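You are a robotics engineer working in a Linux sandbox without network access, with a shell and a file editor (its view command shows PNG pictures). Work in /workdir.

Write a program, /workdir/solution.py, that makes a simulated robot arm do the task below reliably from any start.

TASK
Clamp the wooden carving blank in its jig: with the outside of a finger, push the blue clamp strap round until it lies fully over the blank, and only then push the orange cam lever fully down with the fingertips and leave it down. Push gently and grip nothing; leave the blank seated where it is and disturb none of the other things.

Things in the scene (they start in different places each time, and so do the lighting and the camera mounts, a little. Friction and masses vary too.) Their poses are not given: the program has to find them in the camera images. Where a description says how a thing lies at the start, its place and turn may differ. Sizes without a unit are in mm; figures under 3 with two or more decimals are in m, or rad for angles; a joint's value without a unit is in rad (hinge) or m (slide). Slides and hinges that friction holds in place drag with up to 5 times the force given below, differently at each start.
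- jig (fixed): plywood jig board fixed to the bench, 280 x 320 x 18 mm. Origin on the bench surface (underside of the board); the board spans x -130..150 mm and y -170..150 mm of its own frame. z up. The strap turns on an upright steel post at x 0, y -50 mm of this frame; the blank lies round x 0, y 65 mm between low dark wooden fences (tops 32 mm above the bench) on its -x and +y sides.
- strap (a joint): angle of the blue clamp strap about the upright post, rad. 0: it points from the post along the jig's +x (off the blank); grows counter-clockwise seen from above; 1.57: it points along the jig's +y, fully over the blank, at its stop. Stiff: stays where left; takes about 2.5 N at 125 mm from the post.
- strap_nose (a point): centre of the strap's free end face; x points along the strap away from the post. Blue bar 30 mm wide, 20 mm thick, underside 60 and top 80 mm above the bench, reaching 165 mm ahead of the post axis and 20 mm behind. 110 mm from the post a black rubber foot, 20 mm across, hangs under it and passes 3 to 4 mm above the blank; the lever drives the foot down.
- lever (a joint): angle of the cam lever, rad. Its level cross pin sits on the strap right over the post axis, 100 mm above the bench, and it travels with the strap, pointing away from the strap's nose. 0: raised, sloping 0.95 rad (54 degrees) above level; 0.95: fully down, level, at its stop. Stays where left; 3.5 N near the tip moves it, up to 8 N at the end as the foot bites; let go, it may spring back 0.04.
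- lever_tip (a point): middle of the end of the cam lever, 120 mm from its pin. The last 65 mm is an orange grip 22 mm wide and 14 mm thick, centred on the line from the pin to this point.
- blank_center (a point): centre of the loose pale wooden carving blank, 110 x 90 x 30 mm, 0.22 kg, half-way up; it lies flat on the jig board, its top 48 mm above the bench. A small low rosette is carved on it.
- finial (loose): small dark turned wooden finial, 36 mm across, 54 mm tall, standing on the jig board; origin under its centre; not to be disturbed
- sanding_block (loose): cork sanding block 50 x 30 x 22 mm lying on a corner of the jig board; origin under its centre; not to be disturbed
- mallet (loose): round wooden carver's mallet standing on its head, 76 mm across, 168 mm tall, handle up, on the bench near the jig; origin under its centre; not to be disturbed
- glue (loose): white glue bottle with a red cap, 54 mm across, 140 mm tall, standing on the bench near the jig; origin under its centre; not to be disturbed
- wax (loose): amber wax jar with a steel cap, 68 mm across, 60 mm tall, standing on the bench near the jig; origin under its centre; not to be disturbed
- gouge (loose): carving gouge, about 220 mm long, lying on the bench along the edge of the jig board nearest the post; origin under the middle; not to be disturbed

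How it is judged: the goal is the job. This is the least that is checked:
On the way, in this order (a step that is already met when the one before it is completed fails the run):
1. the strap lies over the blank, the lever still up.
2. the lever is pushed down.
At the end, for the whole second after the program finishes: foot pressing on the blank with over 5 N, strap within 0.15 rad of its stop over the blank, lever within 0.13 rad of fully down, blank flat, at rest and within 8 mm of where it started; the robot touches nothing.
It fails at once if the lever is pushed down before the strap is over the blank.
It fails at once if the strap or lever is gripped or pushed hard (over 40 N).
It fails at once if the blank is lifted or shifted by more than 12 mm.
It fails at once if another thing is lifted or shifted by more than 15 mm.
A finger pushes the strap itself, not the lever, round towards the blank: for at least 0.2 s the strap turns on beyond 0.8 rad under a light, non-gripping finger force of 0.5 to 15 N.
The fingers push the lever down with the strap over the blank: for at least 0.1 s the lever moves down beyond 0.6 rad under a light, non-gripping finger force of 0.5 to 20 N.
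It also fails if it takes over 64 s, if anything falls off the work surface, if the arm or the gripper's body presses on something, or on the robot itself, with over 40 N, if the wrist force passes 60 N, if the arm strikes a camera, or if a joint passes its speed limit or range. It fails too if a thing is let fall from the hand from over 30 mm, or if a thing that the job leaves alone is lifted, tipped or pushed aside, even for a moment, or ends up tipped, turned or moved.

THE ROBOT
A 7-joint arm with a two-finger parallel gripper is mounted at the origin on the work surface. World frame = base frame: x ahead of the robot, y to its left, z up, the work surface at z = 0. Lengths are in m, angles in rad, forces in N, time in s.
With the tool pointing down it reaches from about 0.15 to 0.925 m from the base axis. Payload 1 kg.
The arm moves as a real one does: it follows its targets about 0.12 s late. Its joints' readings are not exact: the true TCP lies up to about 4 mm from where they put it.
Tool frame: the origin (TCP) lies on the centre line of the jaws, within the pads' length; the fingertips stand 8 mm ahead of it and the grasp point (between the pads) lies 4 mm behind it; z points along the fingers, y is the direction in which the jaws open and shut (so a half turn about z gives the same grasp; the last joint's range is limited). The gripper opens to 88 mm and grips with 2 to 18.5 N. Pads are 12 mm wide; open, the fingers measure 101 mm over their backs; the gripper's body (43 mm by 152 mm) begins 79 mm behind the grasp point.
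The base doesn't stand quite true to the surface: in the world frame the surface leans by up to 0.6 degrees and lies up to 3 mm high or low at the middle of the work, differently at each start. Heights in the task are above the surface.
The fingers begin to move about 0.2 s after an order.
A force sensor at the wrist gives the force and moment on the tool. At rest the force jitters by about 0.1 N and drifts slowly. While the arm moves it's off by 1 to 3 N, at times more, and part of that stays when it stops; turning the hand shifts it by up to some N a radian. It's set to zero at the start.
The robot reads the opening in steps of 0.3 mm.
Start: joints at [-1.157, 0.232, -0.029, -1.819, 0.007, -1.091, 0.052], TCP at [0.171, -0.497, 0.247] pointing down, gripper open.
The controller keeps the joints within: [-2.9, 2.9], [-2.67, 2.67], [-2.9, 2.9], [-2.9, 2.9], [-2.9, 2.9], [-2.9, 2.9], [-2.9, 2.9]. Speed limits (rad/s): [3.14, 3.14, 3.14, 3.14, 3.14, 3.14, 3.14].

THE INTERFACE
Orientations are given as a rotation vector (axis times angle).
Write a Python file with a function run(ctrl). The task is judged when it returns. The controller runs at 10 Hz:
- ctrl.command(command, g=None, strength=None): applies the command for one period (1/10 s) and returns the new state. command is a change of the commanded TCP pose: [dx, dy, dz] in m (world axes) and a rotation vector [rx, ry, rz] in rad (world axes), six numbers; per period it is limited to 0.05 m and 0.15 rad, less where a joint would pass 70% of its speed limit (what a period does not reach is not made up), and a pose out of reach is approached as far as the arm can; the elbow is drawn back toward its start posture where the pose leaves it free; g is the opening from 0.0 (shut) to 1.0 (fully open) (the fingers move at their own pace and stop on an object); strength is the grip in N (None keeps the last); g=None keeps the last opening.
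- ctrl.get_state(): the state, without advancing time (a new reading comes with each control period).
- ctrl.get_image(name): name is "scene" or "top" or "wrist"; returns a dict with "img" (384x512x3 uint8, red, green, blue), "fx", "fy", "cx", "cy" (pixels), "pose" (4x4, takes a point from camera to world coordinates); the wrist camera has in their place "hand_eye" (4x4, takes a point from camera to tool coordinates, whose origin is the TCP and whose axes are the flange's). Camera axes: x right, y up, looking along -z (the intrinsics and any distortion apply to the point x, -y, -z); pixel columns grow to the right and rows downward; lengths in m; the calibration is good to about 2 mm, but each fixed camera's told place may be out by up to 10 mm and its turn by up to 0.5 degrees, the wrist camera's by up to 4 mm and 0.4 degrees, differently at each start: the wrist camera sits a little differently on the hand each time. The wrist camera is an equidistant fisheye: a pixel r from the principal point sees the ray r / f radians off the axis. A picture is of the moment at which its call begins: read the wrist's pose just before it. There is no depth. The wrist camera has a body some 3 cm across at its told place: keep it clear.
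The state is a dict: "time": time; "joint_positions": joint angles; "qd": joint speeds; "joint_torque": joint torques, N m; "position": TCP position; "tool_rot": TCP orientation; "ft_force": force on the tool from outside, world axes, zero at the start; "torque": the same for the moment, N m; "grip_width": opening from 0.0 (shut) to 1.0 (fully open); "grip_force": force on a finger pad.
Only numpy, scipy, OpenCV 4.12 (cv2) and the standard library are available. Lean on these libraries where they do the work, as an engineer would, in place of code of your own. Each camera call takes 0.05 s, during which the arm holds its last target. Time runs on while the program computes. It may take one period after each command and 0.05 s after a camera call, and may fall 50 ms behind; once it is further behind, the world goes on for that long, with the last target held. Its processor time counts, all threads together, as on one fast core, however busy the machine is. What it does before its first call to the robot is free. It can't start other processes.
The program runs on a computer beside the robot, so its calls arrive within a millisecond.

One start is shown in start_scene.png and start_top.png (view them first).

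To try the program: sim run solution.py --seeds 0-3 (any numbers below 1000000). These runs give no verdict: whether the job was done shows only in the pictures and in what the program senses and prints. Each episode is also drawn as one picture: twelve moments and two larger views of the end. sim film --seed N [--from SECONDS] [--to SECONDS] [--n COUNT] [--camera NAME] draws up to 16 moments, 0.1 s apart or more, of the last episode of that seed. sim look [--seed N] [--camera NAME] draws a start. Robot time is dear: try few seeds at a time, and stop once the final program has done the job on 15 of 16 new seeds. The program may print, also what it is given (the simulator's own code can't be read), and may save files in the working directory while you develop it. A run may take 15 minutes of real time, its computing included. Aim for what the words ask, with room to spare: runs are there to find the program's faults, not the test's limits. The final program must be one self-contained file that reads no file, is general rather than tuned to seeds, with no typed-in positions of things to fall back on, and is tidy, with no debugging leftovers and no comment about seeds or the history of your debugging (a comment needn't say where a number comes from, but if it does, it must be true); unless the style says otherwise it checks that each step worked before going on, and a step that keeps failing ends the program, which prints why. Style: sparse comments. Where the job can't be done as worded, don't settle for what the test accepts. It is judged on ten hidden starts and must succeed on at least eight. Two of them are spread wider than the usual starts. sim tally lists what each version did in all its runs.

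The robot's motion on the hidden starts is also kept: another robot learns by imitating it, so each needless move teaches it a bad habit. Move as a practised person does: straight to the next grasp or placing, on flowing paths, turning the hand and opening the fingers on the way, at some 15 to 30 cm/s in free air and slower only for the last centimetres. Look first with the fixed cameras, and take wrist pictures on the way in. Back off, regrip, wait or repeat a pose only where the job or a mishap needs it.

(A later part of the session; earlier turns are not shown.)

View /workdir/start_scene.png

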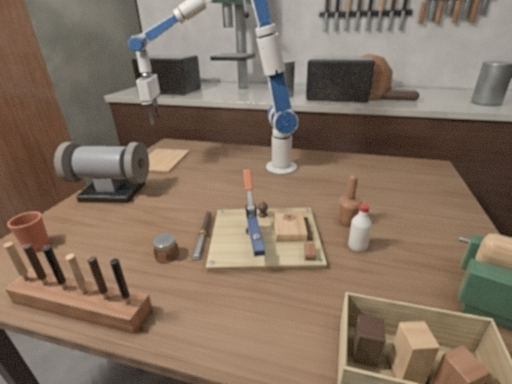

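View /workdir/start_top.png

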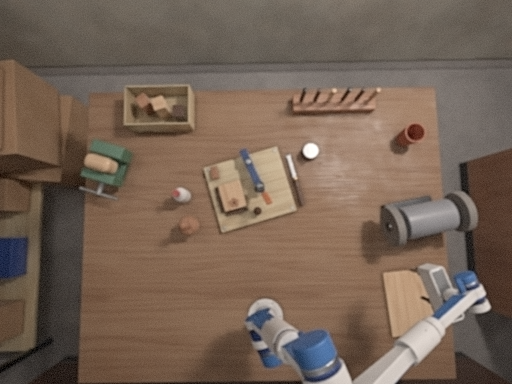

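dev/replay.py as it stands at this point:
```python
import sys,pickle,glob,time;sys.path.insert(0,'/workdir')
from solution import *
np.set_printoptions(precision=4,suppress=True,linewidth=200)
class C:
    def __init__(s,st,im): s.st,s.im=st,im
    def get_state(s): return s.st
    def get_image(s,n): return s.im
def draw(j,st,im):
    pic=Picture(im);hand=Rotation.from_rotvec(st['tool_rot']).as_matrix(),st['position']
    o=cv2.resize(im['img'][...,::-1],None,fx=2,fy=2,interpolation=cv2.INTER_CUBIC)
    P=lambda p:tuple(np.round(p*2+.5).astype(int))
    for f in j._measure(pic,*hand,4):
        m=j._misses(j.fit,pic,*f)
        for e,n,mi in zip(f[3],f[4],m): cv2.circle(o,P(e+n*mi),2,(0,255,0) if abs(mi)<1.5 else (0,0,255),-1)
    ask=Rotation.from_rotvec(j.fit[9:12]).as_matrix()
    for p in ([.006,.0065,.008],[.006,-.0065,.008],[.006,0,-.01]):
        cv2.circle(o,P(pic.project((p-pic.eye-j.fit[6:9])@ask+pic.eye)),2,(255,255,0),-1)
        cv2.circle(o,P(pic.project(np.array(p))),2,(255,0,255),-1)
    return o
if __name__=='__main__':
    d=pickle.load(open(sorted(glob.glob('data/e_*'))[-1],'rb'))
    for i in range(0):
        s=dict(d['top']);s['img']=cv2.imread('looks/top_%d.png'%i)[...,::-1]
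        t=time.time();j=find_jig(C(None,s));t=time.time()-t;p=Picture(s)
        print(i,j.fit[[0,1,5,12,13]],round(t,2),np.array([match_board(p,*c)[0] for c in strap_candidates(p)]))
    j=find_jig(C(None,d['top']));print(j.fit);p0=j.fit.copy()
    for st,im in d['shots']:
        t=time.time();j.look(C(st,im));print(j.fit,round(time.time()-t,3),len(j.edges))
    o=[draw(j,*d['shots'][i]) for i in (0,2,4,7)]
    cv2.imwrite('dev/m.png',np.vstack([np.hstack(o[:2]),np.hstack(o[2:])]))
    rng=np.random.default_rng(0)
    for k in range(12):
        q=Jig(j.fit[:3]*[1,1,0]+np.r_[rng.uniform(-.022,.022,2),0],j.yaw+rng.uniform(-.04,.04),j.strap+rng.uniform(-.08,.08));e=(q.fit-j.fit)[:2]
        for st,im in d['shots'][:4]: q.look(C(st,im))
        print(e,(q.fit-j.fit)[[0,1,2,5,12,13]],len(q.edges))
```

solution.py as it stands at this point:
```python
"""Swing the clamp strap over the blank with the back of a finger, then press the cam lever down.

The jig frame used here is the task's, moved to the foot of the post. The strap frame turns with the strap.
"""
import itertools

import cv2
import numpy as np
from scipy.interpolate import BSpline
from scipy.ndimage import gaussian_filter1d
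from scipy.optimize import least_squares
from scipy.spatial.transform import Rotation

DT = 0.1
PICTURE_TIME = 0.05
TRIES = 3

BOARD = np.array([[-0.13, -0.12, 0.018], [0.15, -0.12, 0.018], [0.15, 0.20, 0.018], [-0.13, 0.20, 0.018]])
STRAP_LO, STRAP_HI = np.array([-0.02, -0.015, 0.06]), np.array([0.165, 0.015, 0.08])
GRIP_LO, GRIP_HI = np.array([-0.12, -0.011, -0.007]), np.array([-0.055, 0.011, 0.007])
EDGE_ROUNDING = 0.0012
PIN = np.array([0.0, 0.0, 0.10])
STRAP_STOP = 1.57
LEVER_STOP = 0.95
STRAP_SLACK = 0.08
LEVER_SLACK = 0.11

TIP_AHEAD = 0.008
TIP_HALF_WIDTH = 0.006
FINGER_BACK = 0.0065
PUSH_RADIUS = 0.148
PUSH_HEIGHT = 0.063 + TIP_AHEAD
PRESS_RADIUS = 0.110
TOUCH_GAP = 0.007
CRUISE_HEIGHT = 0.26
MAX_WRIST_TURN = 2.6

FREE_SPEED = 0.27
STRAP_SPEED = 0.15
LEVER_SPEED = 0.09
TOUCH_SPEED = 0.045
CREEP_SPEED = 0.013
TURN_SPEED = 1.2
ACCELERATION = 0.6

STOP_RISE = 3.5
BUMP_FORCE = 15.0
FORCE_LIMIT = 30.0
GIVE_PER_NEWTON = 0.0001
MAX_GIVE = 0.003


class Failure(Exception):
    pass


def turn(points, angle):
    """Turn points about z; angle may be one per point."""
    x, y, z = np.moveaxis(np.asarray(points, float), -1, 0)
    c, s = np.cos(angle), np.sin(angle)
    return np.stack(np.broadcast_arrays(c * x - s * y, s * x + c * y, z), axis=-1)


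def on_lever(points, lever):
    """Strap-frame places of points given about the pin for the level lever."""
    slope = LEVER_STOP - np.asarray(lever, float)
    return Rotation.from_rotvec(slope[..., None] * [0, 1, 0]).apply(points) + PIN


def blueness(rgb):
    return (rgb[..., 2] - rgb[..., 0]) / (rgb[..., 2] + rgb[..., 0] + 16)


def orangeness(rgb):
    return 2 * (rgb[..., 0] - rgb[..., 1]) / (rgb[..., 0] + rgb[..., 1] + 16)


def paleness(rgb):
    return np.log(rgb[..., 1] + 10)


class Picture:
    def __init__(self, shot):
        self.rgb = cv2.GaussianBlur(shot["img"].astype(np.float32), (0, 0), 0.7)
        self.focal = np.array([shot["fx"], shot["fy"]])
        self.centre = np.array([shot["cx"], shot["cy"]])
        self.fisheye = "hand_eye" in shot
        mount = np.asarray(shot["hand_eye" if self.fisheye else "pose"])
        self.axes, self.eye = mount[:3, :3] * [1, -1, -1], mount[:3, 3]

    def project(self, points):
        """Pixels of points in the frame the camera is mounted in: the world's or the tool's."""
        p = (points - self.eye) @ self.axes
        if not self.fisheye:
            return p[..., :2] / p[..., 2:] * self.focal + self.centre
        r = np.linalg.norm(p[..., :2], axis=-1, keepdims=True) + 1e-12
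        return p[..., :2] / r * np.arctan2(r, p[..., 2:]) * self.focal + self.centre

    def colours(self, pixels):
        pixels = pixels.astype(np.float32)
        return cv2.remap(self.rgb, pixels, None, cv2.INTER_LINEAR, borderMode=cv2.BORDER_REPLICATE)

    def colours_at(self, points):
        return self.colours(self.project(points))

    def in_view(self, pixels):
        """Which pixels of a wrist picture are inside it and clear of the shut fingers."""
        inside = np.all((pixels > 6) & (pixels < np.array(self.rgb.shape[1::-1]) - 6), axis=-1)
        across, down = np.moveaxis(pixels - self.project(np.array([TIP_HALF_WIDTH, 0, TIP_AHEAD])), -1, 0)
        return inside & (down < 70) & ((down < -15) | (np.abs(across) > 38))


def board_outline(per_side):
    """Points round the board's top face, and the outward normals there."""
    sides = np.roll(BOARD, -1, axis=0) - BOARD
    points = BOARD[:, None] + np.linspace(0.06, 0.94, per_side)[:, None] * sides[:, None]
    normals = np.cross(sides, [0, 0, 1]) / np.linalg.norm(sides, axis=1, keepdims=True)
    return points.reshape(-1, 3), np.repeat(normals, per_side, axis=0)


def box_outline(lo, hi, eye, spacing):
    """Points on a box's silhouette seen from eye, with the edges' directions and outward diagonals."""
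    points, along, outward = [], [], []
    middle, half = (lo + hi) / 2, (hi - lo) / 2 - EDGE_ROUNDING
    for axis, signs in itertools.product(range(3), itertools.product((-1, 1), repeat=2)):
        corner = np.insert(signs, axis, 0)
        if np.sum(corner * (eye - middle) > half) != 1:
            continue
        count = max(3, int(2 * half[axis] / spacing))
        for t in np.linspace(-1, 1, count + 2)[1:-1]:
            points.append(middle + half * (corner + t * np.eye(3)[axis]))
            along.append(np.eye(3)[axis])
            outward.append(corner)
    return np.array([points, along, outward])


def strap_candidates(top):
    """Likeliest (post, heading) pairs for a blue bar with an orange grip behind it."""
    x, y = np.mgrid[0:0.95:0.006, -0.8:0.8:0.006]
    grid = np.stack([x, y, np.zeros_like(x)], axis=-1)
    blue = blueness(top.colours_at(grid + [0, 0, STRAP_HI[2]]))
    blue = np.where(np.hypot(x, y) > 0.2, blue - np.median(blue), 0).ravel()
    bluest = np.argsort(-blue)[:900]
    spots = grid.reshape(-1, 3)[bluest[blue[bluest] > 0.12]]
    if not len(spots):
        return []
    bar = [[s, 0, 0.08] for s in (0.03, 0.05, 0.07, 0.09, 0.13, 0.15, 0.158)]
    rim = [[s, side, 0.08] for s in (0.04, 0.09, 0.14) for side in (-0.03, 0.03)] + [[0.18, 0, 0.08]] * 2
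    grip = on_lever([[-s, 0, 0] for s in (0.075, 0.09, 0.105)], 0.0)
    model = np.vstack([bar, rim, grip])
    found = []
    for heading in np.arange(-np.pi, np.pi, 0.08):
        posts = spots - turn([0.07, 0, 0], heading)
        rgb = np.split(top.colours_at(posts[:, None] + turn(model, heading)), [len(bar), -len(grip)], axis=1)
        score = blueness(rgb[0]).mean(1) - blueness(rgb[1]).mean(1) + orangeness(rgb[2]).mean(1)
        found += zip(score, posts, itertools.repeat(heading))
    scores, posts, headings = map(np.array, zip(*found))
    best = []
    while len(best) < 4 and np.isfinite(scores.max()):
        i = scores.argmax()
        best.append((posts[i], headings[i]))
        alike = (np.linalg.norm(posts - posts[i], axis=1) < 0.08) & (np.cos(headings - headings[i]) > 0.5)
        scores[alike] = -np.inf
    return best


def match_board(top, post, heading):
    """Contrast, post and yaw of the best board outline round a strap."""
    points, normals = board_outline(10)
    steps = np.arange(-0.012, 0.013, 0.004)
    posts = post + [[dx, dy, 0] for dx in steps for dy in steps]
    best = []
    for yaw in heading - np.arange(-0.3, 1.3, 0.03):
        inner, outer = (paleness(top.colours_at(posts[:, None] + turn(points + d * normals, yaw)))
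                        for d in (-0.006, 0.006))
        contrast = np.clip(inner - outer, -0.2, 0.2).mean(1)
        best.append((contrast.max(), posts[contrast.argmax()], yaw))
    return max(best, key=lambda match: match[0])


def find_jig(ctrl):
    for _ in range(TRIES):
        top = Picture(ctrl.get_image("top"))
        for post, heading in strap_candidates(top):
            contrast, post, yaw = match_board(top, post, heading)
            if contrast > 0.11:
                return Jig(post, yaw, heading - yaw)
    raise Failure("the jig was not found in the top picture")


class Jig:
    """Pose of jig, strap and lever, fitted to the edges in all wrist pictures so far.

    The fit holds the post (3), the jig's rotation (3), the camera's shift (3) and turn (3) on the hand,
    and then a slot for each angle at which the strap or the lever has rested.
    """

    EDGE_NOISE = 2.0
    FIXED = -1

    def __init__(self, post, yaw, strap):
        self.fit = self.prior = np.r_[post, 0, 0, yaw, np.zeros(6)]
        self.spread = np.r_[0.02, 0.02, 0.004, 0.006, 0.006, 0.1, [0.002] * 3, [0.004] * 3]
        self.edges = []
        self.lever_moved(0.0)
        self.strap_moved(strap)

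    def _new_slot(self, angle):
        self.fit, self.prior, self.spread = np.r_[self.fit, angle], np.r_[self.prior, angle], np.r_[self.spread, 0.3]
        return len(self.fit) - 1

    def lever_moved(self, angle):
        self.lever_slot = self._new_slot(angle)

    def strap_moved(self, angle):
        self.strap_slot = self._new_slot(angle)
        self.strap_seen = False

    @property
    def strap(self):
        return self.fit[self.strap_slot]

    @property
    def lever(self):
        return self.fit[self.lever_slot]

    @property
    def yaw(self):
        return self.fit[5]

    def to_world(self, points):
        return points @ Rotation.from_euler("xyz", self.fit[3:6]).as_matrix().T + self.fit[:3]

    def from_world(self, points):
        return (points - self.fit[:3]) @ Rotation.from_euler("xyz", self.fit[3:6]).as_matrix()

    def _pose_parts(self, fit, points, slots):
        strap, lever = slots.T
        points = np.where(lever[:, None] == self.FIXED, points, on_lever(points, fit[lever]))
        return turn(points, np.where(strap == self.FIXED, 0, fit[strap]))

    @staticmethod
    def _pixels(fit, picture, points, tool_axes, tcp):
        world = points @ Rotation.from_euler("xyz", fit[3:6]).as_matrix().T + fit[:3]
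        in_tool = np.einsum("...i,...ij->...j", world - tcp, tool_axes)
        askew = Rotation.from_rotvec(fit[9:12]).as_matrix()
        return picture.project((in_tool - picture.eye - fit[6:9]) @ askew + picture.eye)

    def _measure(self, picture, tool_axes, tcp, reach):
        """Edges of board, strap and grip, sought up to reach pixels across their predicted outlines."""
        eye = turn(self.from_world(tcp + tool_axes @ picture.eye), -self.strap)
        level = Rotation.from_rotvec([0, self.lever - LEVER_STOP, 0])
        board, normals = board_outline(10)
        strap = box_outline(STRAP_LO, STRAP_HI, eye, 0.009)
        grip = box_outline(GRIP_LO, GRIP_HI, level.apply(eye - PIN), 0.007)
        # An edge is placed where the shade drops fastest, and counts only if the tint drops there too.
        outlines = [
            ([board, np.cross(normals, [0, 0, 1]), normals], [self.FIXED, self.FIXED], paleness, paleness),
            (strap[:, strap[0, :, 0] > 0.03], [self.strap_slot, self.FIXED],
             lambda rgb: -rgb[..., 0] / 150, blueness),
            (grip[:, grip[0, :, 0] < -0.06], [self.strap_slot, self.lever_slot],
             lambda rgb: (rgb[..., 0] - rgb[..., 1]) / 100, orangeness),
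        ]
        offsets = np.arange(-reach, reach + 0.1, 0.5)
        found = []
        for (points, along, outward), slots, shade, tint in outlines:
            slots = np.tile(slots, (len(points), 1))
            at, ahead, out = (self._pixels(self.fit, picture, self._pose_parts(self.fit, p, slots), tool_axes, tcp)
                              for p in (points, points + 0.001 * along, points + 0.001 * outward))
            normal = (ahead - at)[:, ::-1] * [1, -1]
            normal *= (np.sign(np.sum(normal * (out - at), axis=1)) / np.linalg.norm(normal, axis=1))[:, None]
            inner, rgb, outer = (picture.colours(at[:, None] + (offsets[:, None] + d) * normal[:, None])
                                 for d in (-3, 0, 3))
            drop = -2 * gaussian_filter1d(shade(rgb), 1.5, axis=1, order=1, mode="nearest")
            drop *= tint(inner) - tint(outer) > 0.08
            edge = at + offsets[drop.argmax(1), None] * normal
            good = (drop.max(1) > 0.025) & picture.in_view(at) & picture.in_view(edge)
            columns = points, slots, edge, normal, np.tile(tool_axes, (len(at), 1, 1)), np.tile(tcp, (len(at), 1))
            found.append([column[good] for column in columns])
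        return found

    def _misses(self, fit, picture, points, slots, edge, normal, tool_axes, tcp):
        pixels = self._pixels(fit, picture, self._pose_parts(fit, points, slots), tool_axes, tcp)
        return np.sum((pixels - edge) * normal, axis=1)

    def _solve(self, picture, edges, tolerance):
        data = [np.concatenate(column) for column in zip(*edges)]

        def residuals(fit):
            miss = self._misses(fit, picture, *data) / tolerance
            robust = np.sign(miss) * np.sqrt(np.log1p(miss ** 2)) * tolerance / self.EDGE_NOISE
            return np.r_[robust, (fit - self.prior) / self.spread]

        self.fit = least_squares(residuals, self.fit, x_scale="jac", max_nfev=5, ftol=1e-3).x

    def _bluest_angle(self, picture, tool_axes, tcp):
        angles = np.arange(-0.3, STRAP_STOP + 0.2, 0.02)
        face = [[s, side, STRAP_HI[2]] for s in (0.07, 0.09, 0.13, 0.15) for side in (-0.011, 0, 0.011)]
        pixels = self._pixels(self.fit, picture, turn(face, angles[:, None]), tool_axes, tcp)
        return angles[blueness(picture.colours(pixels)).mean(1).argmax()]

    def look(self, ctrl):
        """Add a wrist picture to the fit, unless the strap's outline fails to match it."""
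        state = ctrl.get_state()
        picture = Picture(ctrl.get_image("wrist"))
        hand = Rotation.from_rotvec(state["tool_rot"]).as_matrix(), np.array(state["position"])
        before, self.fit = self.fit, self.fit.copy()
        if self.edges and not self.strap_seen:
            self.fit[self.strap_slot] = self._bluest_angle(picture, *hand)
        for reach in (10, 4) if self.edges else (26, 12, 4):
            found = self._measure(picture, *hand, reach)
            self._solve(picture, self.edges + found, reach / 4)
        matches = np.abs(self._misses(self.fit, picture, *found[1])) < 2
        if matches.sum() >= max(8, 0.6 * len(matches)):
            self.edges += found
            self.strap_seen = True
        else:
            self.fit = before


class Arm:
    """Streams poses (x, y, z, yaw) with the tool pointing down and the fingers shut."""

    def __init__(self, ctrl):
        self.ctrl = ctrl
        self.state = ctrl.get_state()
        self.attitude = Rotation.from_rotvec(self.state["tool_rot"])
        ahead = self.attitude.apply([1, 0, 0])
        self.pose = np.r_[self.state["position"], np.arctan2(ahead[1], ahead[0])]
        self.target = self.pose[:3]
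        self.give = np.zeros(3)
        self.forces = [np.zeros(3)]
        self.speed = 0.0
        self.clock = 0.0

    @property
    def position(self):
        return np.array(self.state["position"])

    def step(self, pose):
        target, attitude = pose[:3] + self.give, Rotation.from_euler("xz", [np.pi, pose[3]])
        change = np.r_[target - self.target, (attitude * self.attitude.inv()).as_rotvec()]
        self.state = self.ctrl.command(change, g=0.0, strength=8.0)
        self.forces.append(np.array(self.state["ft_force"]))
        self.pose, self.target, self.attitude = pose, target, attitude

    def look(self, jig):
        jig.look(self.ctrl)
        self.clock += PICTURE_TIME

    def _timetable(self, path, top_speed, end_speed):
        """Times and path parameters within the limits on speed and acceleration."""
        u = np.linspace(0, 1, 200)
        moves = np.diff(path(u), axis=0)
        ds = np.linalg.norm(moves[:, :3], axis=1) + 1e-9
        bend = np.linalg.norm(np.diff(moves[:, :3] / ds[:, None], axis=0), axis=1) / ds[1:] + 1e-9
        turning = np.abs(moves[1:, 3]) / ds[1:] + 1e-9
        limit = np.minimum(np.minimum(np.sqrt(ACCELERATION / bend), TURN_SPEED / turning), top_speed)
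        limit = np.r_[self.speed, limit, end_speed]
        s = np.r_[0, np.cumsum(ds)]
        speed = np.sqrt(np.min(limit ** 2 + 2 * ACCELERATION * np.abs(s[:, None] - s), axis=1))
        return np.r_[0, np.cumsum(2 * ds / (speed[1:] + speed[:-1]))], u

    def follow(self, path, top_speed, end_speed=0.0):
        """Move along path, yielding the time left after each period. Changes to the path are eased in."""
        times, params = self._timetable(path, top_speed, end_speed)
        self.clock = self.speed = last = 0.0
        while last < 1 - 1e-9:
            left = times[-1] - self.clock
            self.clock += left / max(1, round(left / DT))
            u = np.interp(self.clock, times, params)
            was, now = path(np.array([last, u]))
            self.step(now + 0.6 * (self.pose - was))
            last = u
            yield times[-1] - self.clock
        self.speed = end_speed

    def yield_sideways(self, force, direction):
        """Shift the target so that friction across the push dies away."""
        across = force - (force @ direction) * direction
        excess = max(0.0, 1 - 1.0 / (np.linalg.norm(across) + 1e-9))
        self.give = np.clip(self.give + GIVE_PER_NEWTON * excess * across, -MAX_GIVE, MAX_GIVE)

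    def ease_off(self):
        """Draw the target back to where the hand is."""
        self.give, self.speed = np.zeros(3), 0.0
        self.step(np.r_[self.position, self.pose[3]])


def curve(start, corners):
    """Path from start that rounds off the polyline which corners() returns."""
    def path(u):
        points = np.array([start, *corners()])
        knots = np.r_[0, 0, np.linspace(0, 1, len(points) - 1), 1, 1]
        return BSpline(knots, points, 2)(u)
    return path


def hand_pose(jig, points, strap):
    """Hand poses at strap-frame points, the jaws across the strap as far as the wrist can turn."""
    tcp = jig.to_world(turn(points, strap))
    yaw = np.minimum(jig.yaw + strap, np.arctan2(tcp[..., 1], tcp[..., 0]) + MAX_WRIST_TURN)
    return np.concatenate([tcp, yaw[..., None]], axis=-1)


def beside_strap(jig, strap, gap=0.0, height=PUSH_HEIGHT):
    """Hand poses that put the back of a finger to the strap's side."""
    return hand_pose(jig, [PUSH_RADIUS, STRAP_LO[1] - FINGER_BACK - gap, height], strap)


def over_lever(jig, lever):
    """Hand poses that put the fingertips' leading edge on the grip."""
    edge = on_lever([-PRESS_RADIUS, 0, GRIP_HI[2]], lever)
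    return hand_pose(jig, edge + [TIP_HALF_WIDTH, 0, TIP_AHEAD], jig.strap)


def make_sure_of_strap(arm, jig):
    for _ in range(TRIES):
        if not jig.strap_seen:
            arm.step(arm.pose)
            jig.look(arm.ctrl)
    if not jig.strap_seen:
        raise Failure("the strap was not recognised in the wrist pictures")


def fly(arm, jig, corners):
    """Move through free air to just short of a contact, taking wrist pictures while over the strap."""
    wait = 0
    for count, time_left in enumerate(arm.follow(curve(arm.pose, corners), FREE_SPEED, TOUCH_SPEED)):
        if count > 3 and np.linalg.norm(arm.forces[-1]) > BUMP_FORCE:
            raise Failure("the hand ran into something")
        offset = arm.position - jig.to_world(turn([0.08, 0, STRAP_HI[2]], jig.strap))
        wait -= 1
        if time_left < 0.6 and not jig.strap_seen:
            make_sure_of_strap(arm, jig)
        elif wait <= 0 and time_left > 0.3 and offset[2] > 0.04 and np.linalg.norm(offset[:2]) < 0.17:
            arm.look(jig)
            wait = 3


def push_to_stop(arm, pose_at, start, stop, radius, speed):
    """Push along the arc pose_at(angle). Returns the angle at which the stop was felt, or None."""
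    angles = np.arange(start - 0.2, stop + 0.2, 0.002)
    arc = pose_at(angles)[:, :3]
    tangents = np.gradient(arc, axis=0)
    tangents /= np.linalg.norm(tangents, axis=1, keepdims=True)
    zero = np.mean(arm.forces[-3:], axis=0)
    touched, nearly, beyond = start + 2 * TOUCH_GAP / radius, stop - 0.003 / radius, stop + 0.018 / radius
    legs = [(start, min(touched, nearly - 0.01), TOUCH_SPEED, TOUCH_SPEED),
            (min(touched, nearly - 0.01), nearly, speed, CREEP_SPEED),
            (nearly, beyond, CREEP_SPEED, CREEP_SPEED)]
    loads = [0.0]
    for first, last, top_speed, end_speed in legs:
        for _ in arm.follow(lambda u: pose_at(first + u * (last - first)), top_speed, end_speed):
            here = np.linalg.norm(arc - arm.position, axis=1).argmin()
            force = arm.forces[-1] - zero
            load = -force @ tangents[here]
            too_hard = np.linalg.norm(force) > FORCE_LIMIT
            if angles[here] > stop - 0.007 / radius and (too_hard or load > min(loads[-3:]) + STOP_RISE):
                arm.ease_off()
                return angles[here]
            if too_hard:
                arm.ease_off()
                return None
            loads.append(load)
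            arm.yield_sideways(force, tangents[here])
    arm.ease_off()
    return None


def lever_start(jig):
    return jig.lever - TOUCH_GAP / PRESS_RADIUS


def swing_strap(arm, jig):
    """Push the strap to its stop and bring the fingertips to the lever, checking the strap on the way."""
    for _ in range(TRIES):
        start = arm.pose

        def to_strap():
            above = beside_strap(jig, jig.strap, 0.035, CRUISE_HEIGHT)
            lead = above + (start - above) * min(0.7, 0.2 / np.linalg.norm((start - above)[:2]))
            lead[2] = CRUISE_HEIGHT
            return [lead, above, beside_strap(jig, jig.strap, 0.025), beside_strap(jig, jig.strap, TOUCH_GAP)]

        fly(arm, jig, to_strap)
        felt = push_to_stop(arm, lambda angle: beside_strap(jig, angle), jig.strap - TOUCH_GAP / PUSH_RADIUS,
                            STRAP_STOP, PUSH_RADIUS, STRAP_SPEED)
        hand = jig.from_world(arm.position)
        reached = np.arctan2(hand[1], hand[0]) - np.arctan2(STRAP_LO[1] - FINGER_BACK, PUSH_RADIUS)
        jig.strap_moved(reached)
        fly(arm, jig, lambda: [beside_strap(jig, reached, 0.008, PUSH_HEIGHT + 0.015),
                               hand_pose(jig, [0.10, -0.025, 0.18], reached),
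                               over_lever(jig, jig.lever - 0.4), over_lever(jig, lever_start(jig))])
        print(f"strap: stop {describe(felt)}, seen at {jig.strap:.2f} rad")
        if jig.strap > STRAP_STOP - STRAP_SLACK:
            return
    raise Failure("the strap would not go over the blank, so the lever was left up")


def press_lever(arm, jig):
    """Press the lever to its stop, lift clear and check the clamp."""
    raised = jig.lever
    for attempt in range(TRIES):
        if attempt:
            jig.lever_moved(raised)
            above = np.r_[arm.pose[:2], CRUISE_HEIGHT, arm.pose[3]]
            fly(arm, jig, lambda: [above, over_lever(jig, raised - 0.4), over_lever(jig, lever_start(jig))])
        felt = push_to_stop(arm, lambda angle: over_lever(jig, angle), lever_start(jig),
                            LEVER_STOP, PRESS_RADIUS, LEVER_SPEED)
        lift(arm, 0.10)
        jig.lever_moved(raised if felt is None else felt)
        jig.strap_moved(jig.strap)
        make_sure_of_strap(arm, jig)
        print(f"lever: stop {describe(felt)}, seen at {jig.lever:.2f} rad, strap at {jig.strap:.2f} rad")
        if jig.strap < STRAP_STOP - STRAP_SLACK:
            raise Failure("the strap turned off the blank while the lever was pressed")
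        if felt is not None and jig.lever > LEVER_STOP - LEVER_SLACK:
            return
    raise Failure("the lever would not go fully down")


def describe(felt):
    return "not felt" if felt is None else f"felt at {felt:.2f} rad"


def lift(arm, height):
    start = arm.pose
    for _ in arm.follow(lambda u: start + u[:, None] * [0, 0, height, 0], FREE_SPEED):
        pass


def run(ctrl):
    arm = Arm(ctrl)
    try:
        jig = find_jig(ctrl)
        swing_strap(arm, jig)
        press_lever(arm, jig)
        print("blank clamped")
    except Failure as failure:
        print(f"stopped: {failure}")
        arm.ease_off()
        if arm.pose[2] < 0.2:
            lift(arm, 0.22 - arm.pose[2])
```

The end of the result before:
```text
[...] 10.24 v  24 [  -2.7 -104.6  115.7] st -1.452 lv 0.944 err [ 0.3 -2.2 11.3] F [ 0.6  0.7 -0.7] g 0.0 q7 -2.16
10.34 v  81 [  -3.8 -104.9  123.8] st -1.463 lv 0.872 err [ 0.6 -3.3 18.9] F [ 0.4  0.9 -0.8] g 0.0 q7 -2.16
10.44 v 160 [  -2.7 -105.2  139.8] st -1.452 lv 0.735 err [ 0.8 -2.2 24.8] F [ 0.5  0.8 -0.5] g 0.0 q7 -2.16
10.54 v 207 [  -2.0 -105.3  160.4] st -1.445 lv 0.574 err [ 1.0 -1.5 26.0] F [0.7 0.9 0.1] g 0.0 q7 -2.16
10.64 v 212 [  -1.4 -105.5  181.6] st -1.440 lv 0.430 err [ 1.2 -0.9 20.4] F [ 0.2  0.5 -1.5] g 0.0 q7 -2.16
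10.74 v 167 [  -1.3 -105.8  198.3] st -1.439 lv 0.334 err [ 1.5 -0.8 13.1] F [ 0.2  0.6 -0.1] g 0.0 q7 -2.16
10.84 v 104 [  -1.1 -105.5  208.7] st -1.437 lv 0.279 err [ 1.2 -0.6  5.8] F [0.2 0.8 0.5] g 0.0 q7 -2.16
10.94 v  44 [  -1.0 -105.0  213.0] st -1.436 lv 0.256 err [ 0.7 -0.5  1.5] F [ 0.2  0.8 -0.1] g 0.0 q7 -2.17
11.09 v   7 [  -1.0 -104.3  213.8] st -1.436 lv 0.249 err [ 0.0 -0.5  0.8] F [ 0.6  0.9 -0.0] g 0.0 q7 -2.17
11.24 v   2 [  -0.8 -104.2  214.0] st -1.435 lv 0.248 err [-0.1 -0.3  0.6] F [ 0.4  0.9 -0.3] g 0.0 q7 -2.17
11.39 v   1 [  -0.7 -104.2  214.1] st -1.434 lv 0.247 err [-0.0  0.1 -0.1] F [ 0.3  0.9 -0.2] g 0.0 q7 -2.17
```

```bash
cd /workdir; cat > dev/rep2.py <<'E'
import sys;sys.path.insert(0,'/workdir/dev')
from replay import *
def rerun(f,pics=False):
    d=pickle.load(open(f,'rb'));sh=d['shots']
    j=find_jig(C(None,sh[0][2]));ph=0;outs=[];acc=''
    for n,st,im in sh[1:]:
        q=j.from_world(st['position']);yaw=np.arctan2(*Rotation.from_rotvec(st['tool_rot']).apply([1,0,0])[1::-1])
        if ph==0 and yaw-j.yaw>1.3: ph=1;j.strap_moved(1.57)
        if ph==1 and q[1]<-.09: ph=2;j.lever_moved(.95);j.strap_moved(j.strap)
        k=len(j.edges);j.look(C(st,im));acc+='%d%s '%(ph,'+' if len(j.edges)>k else '-')
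        if pics: outs.append(draw(j,st,im))
    return j,acc,outs
if __name__=='__main__':
    j,acc,o=rerun(sorted(glob.glob('data/r_*'))[int(sys.argv[1])],True);print(acc,j.fit)
    o=[cv2.resize(x,None,fx=.65,fy=.65,interpolation=cv2.INTER_AREA) for x in o][:9]
    while len(o)%3:o.append(o[0]*0)
    cv2.imwrite('dev/m.png',np.vstack([np.hstack(o[i:i+3]) for i in range(0,len(o),3)]))
E
sed -i 's/zip(f\[3\],f\[4\],m)/zip(f[2],f[3],m)/' dev/replay.py; python3 dev/rep2.py -1
```

View /workdir/dev/m.png

```text
0+ 0+ 0+ 0+ 1+ 1- 2- 2- 2-  [ 0.5355 -0.0328  0.0001  0.0008  0.0003  0.4453 -0.0012  0.0009  0.      0.0011 -0.0025 -0.005   0.0375  0.4466  1.5653  0.95    1.5653]
```

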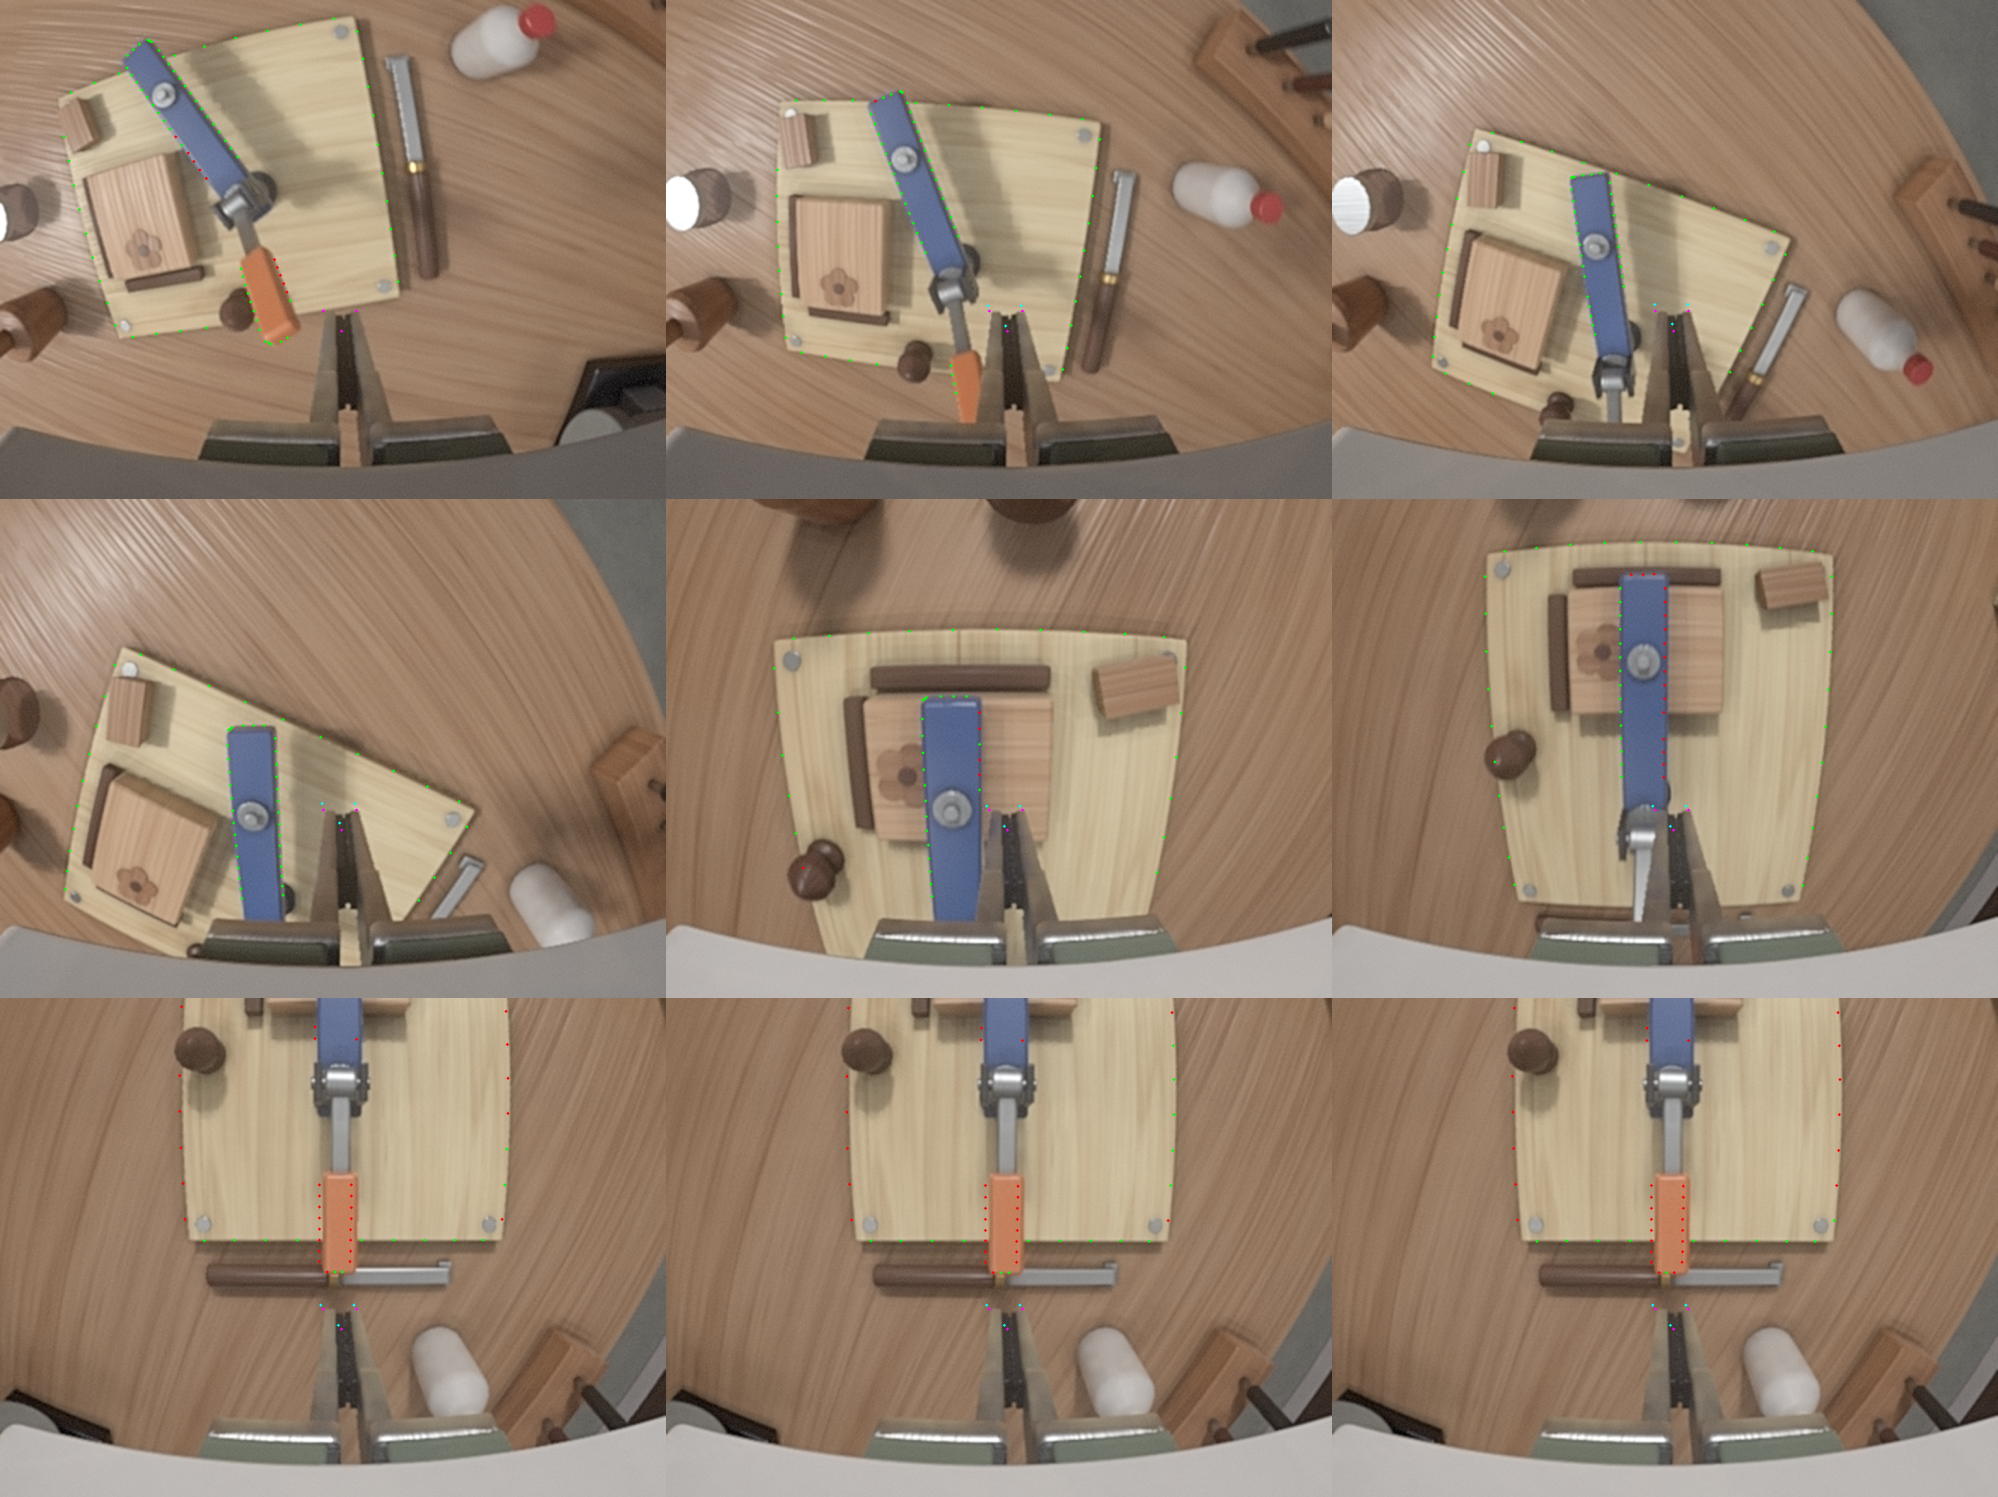

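```bash
cd /workdir; python3 - <<'E'
s=open('solution.py').read()
def rep(a,b,n=1):
    global s
    assert s.count(a)>=1,a
    s=s.replace(a,b)
def cut(a,b,new):
    global s
    i=s.index(a);j=s.index(b,i);s=s[:i]+new+s[j:]
cut("    def to_world","    def _pose_parts",'''    @staticmethod
    def _axes(fit):
        return Rotation.from_euler("xyz", fit[3:6]).as_matrix()

    def to_world(self, points):
        return points @ self._axes(self.fit).T + self.fit[:3]

    def from_world(self, points):
        return (points - self.fit[:3]) @ self._axes(self.fit)

''')
rep('''    @staticmethod
    def _pixels(fit, picture, points, tool_axes, tcp):
        world = points @ Rotation.from_euler("xyz", fit[3:6]).as_matrix().T + fit[:3]
''','''    def _pixels(self, fit, picture, points, tool_axes, tcp):
        world = points @ self._axes(fit).T + fit[:3]
''')
rep("def _measure(self, picture,","def _measure(self, fit, picture,")
rep("tool_axes @ picture.eye), -self.strap)","tool_axes @ picture.eye), -fit[self.strap_slot])")
rep("[0, self.lever - LEVER_STOP, 0]","[0, fit[self.lever_slot] - LEVER_STOP, 0]")
rep("self._pixels(self.fit, picture, self._pose_parts(self.fit, p, slots)","self._pixels(fit, picture, self._pose_parts(fit, p, slots)")
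cut("    def _solve","    def _bluest",'''    def _solve(self, start, prior, picture, edges, tolerance):
        data = [np.concatenate(column) for column in zip(*edges)]

        def residuals(fit):
            miss = self._misses(fit, picture, *data) / tolerance
            robust = np.sign(miss) * np.sqrt(np.log1p(miss ** 2)) * tolerance / self.EDGE_NOISE
            return np.r_[robust, (fit - prior) / self.spread]

        return least_squares(residuals, start, x_scale="jac", max_nfev=8, ftol=1e-3).x

''')
cut("    def look(self, ctrl)","class Arm",'''    def _match(self, ctrl):
        """Take a wrist picture and fit it alone. The fit is None unless the clamp's outline agrees."""
        state = ctrl.get_state()
        picture = Picture(ctrl.get_image("wrist"))
        hand = Rotation.from_rotvec(state["tool_rot"]).as_matrix(), np.array(state["position"])
        fit = self.fit.copy()
        if self.edges and not self.strap_seen:
            fit[self.strap_slot] = self._bluest_angle(picture, *hand)
        for reach in (10, 4) if self.edges else (26, 12, 4):
            found = self._measure(fit, picture, *hand, reach)
            fit = self._solve(fit, self.fit, picture, found, reach / 4)
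        agree = np.concatenate([np.abs(self._misses(fit, picture, *part)) < 2 for part in found[1:]])
        return (fit if agree.sum() >= max(10, 0.6 * len(agree)) else None), picture, found

    def look(self, ctrl):
        fit, picture, found = self._match(ctrl)
        if fit is not None:
            self.edges += found
            self.fit = self._solve(fit, self.prior, picture, self.edges, 2.0)
            self.strap_seen = True

    def read_angles(self, ctrl):
        """Strap and lever angles from a fresh picture."""
        for _ in range(TRIES):
            fit = self._match(ctrl)[0]
            if fit is not None:
                return fit[self.strap_slot], fit[self.lever_slot]
        raise Failure("the clamp was not recognised in the wrist pictures")


''')
rep("CREEP_SPEED = 0.013\n","")
rep("STRAP_SPEED = 0.15\nLEVER_SPEED = 0.09\n","STRAP_SPEED, STRAP_CREEP = 0.15, 0.02\nLEVER_SPEED, LEVER_CREEP = 0.09, 0.013\n")
rep("radius, speed):","radius, speed, creep):")
rep("CREEP_SPEED","creep")
rep("PUSH_RADIUS, STRAP_SPEED)","PUSH_RADIUS, STRAP_SPEED, STRAP_CREEP)")
rep("PRESS_RADIUS, LEVER_SPEED)","PRESS_RADIUS, LEVER_SPEED, LEVER_CREEP)")
rep("MAX_GIVE = 0.003","MAX_GIVE = 0.005\nFORCE_NOISE = 1.0")
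rep("1 - 1.0 / (np","1 - FORCE_NOISE / (np")
rep("FREE_SPEED = 0.27","FREE_SPEED = 0.25")
cut("    touched, nearly, beyond","    loads = ",'''    nearly, beyond = stop - 0.003 / radius, stop + 0.018 / radius
    touched = min(start + 2 * TOUCH_GAP / radius, nearly - 0.01)
    legs = [(start, touched, TOUCH_SPEED, TOUCH_SPEED), (touched, nearly, speed, creep), (nearly, beyond, creep, creep)]
''')
cut("        jig.lever_moved(raised if felt","    raise Failure(\"the lever would",'''        if felt is None:
            print("lever: stop not felt")
            continue
        jig.lever_moved(felt)
        strap, lever = jig.read_angles(arm.ctrl)
        print(f"lever: stop felt at {felt:.2f} rad, seen at {lever:.2f} rad, strap at {strap:.2f} rad")
        if strap < STRAP_STOP - STRAP_SLACK:
            raise Failure("the strap turned off the blank while the lever was pressed")
        if lever > LEVER_STOP - LEVER_SLACK:
            return
''')
cut("def describe","def lift","")
rep('''        print(f"strap: stop {describe(felt)}, seen at {jig.strap:.2f} rad")''','''        print("strap: stop", "not felt," if felt is None else f"felt at {felt:.2f} rad,", f"seen at {jig.strap:.2f} rad")''')
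open('solution.py','w').write(s)
E
sed -i 's/j._measure(pic/j._measure(j.fit,pic/' dev/replay.py
python3 - <<'E'
s=open('/workdir/dev/rep2.py').read()
s=s.replace("ph=2;j.lever_moved(.95);j.strap_moved(j.strap)","ph=2;j.lever_moved(.95)\n        if ph==2: acc+=str(np.array(j.read_angles(C(st,im))))")
open('/workdir/dev/rep2.py','w').write(s)
E
python3 dev/rep2.py -1; python3 dev/rep2.py -2
cat solution.py dev/wrap_tail.py > dev/w.py; sim run dev/w.py --seeds 1-4
```

```text
0+ 0+ 0+ 0+ 1+ 1+ [1.5771 0.9066]2+ [1.5735 0.8935]2+ [1.5756 0.8938]2+  [ 0.5359 -0.0319  0.0001  0.0003  0.0026  0.4505 -0.0002 -0.0002  0.      0.0017 -0.0023 -0.0103  0.0385  0.4458  1.5722  0.9002]
0+ 0+ 0+ 0+ 1+ 1+ 1+  [ 0.523  -0.1104  0.0026  0.0076  0.002  -0.2931  0.0004  0.0002  0.0006 -0.0029  0.0016 -0.0049  0.1069  0.4144  1.5692]
seed 1: ran (11.93 s, 0.08 s of it while the program computed)
  peaks (forces smoothed over 0.04 s; joint_speed as a share of its limit): {'wrist_N': 14.62, 'joint_speed': 0.24}
  printed:
    strap: stop felt at 1.56 rad, seen at 1.57 rad
    lever: stop felt at 0.95 rad, seen at 0.90 rad, strap at 1.55 rad
    blank clamped
    /workdir/data/r_2160461.pkl [ 0.5076  0.0492  0.0001 -0.0007  0.004  -0.1029  0.0009  0.0026 -0.     -0.0035  0.0005 -0.0071  0.1172  0.4383  1.5689  0.9516]
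seed 2: ran (11.76 s, 0.11 s of it while the program computed)
  peaks (forces smoothed over 0.04 s; joint_speed as a share of its limit): {'wrist_N': 12.92, 'joint_speed': 0.26}
  printed:
    strap: stop felt at 1.56 rad, seen at 1.57 rad
    lever: stop felt at 0.95 rad, seen at 0.86 rad, strap at 1.58 rad
    blank clamped
    /workdir/data/r_2160607.pkl [ 0.5708 -0.0823 -0.0011  0.0057 -0.0042  0.0497  0.0021  0.0011 -0.0003  0.0015 -0.0006 -0.0077  0.0846  0.3746  1.5703  0.951 ]
seed 3: ran (12.03 s, 0.08 s of it while the program computed)
  peaks (forces smoothed over 0.04 s; joint_speed as a share of its limit): {'wrist_N': 16.22, 'joint_speed': 0.25}
  printed:
    strap: stop felt at 1.56 rad, seen at 1.57 rad
    lever: stop felt at 0.97 rad, seen at 0.92 rad, strap at 1.57 rad
    blank clamped
    /workdir/data/r_2160455.pkl [ 0.5261 -0.0211 -0.0002  0.0037 -0.0053 -0.0691 -0.0003  0.0012 -0.0001 -0.0006 -0.0007 -0.0076  0.0492  0.5205  1.5704  0.9655]
seed 4: ran (11.29 s, 0.09 s of it while the program computed)
  peaks (forces smoothed over 0.04 s; joint_speed as a share of its limit): {'wrist_N': 14.21, 'joint_speed': 0.23}
  printed:
    strap: stop felt at 1.57 rad, seen at 1.57 rad
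    lever: stop felt at 0.90 rad, seen at 0.91 rad, strap at 1.57 rad
    blank clamped
    /workdir/data/r_2160440.pkl [ 0.5195 -0.05   -0.0005 -0.0017  0.0039 -0.5793 -0.0005  0.0016 -0.0001 -0.0007 -0.0012 -0.0034 -0.      0.3444  1.5739  0.9004]
seed 1 drawn, picture: /workdir/pics/film_9_1.png
seed 2 drawn, picture: /workdir/pics/film_9_2.png
seed 3 drawn, picture: /workdir/pics/film_9_3.png
seed 4 drawn, picture: /workdir/pics/film_9_4.png
4 run
```

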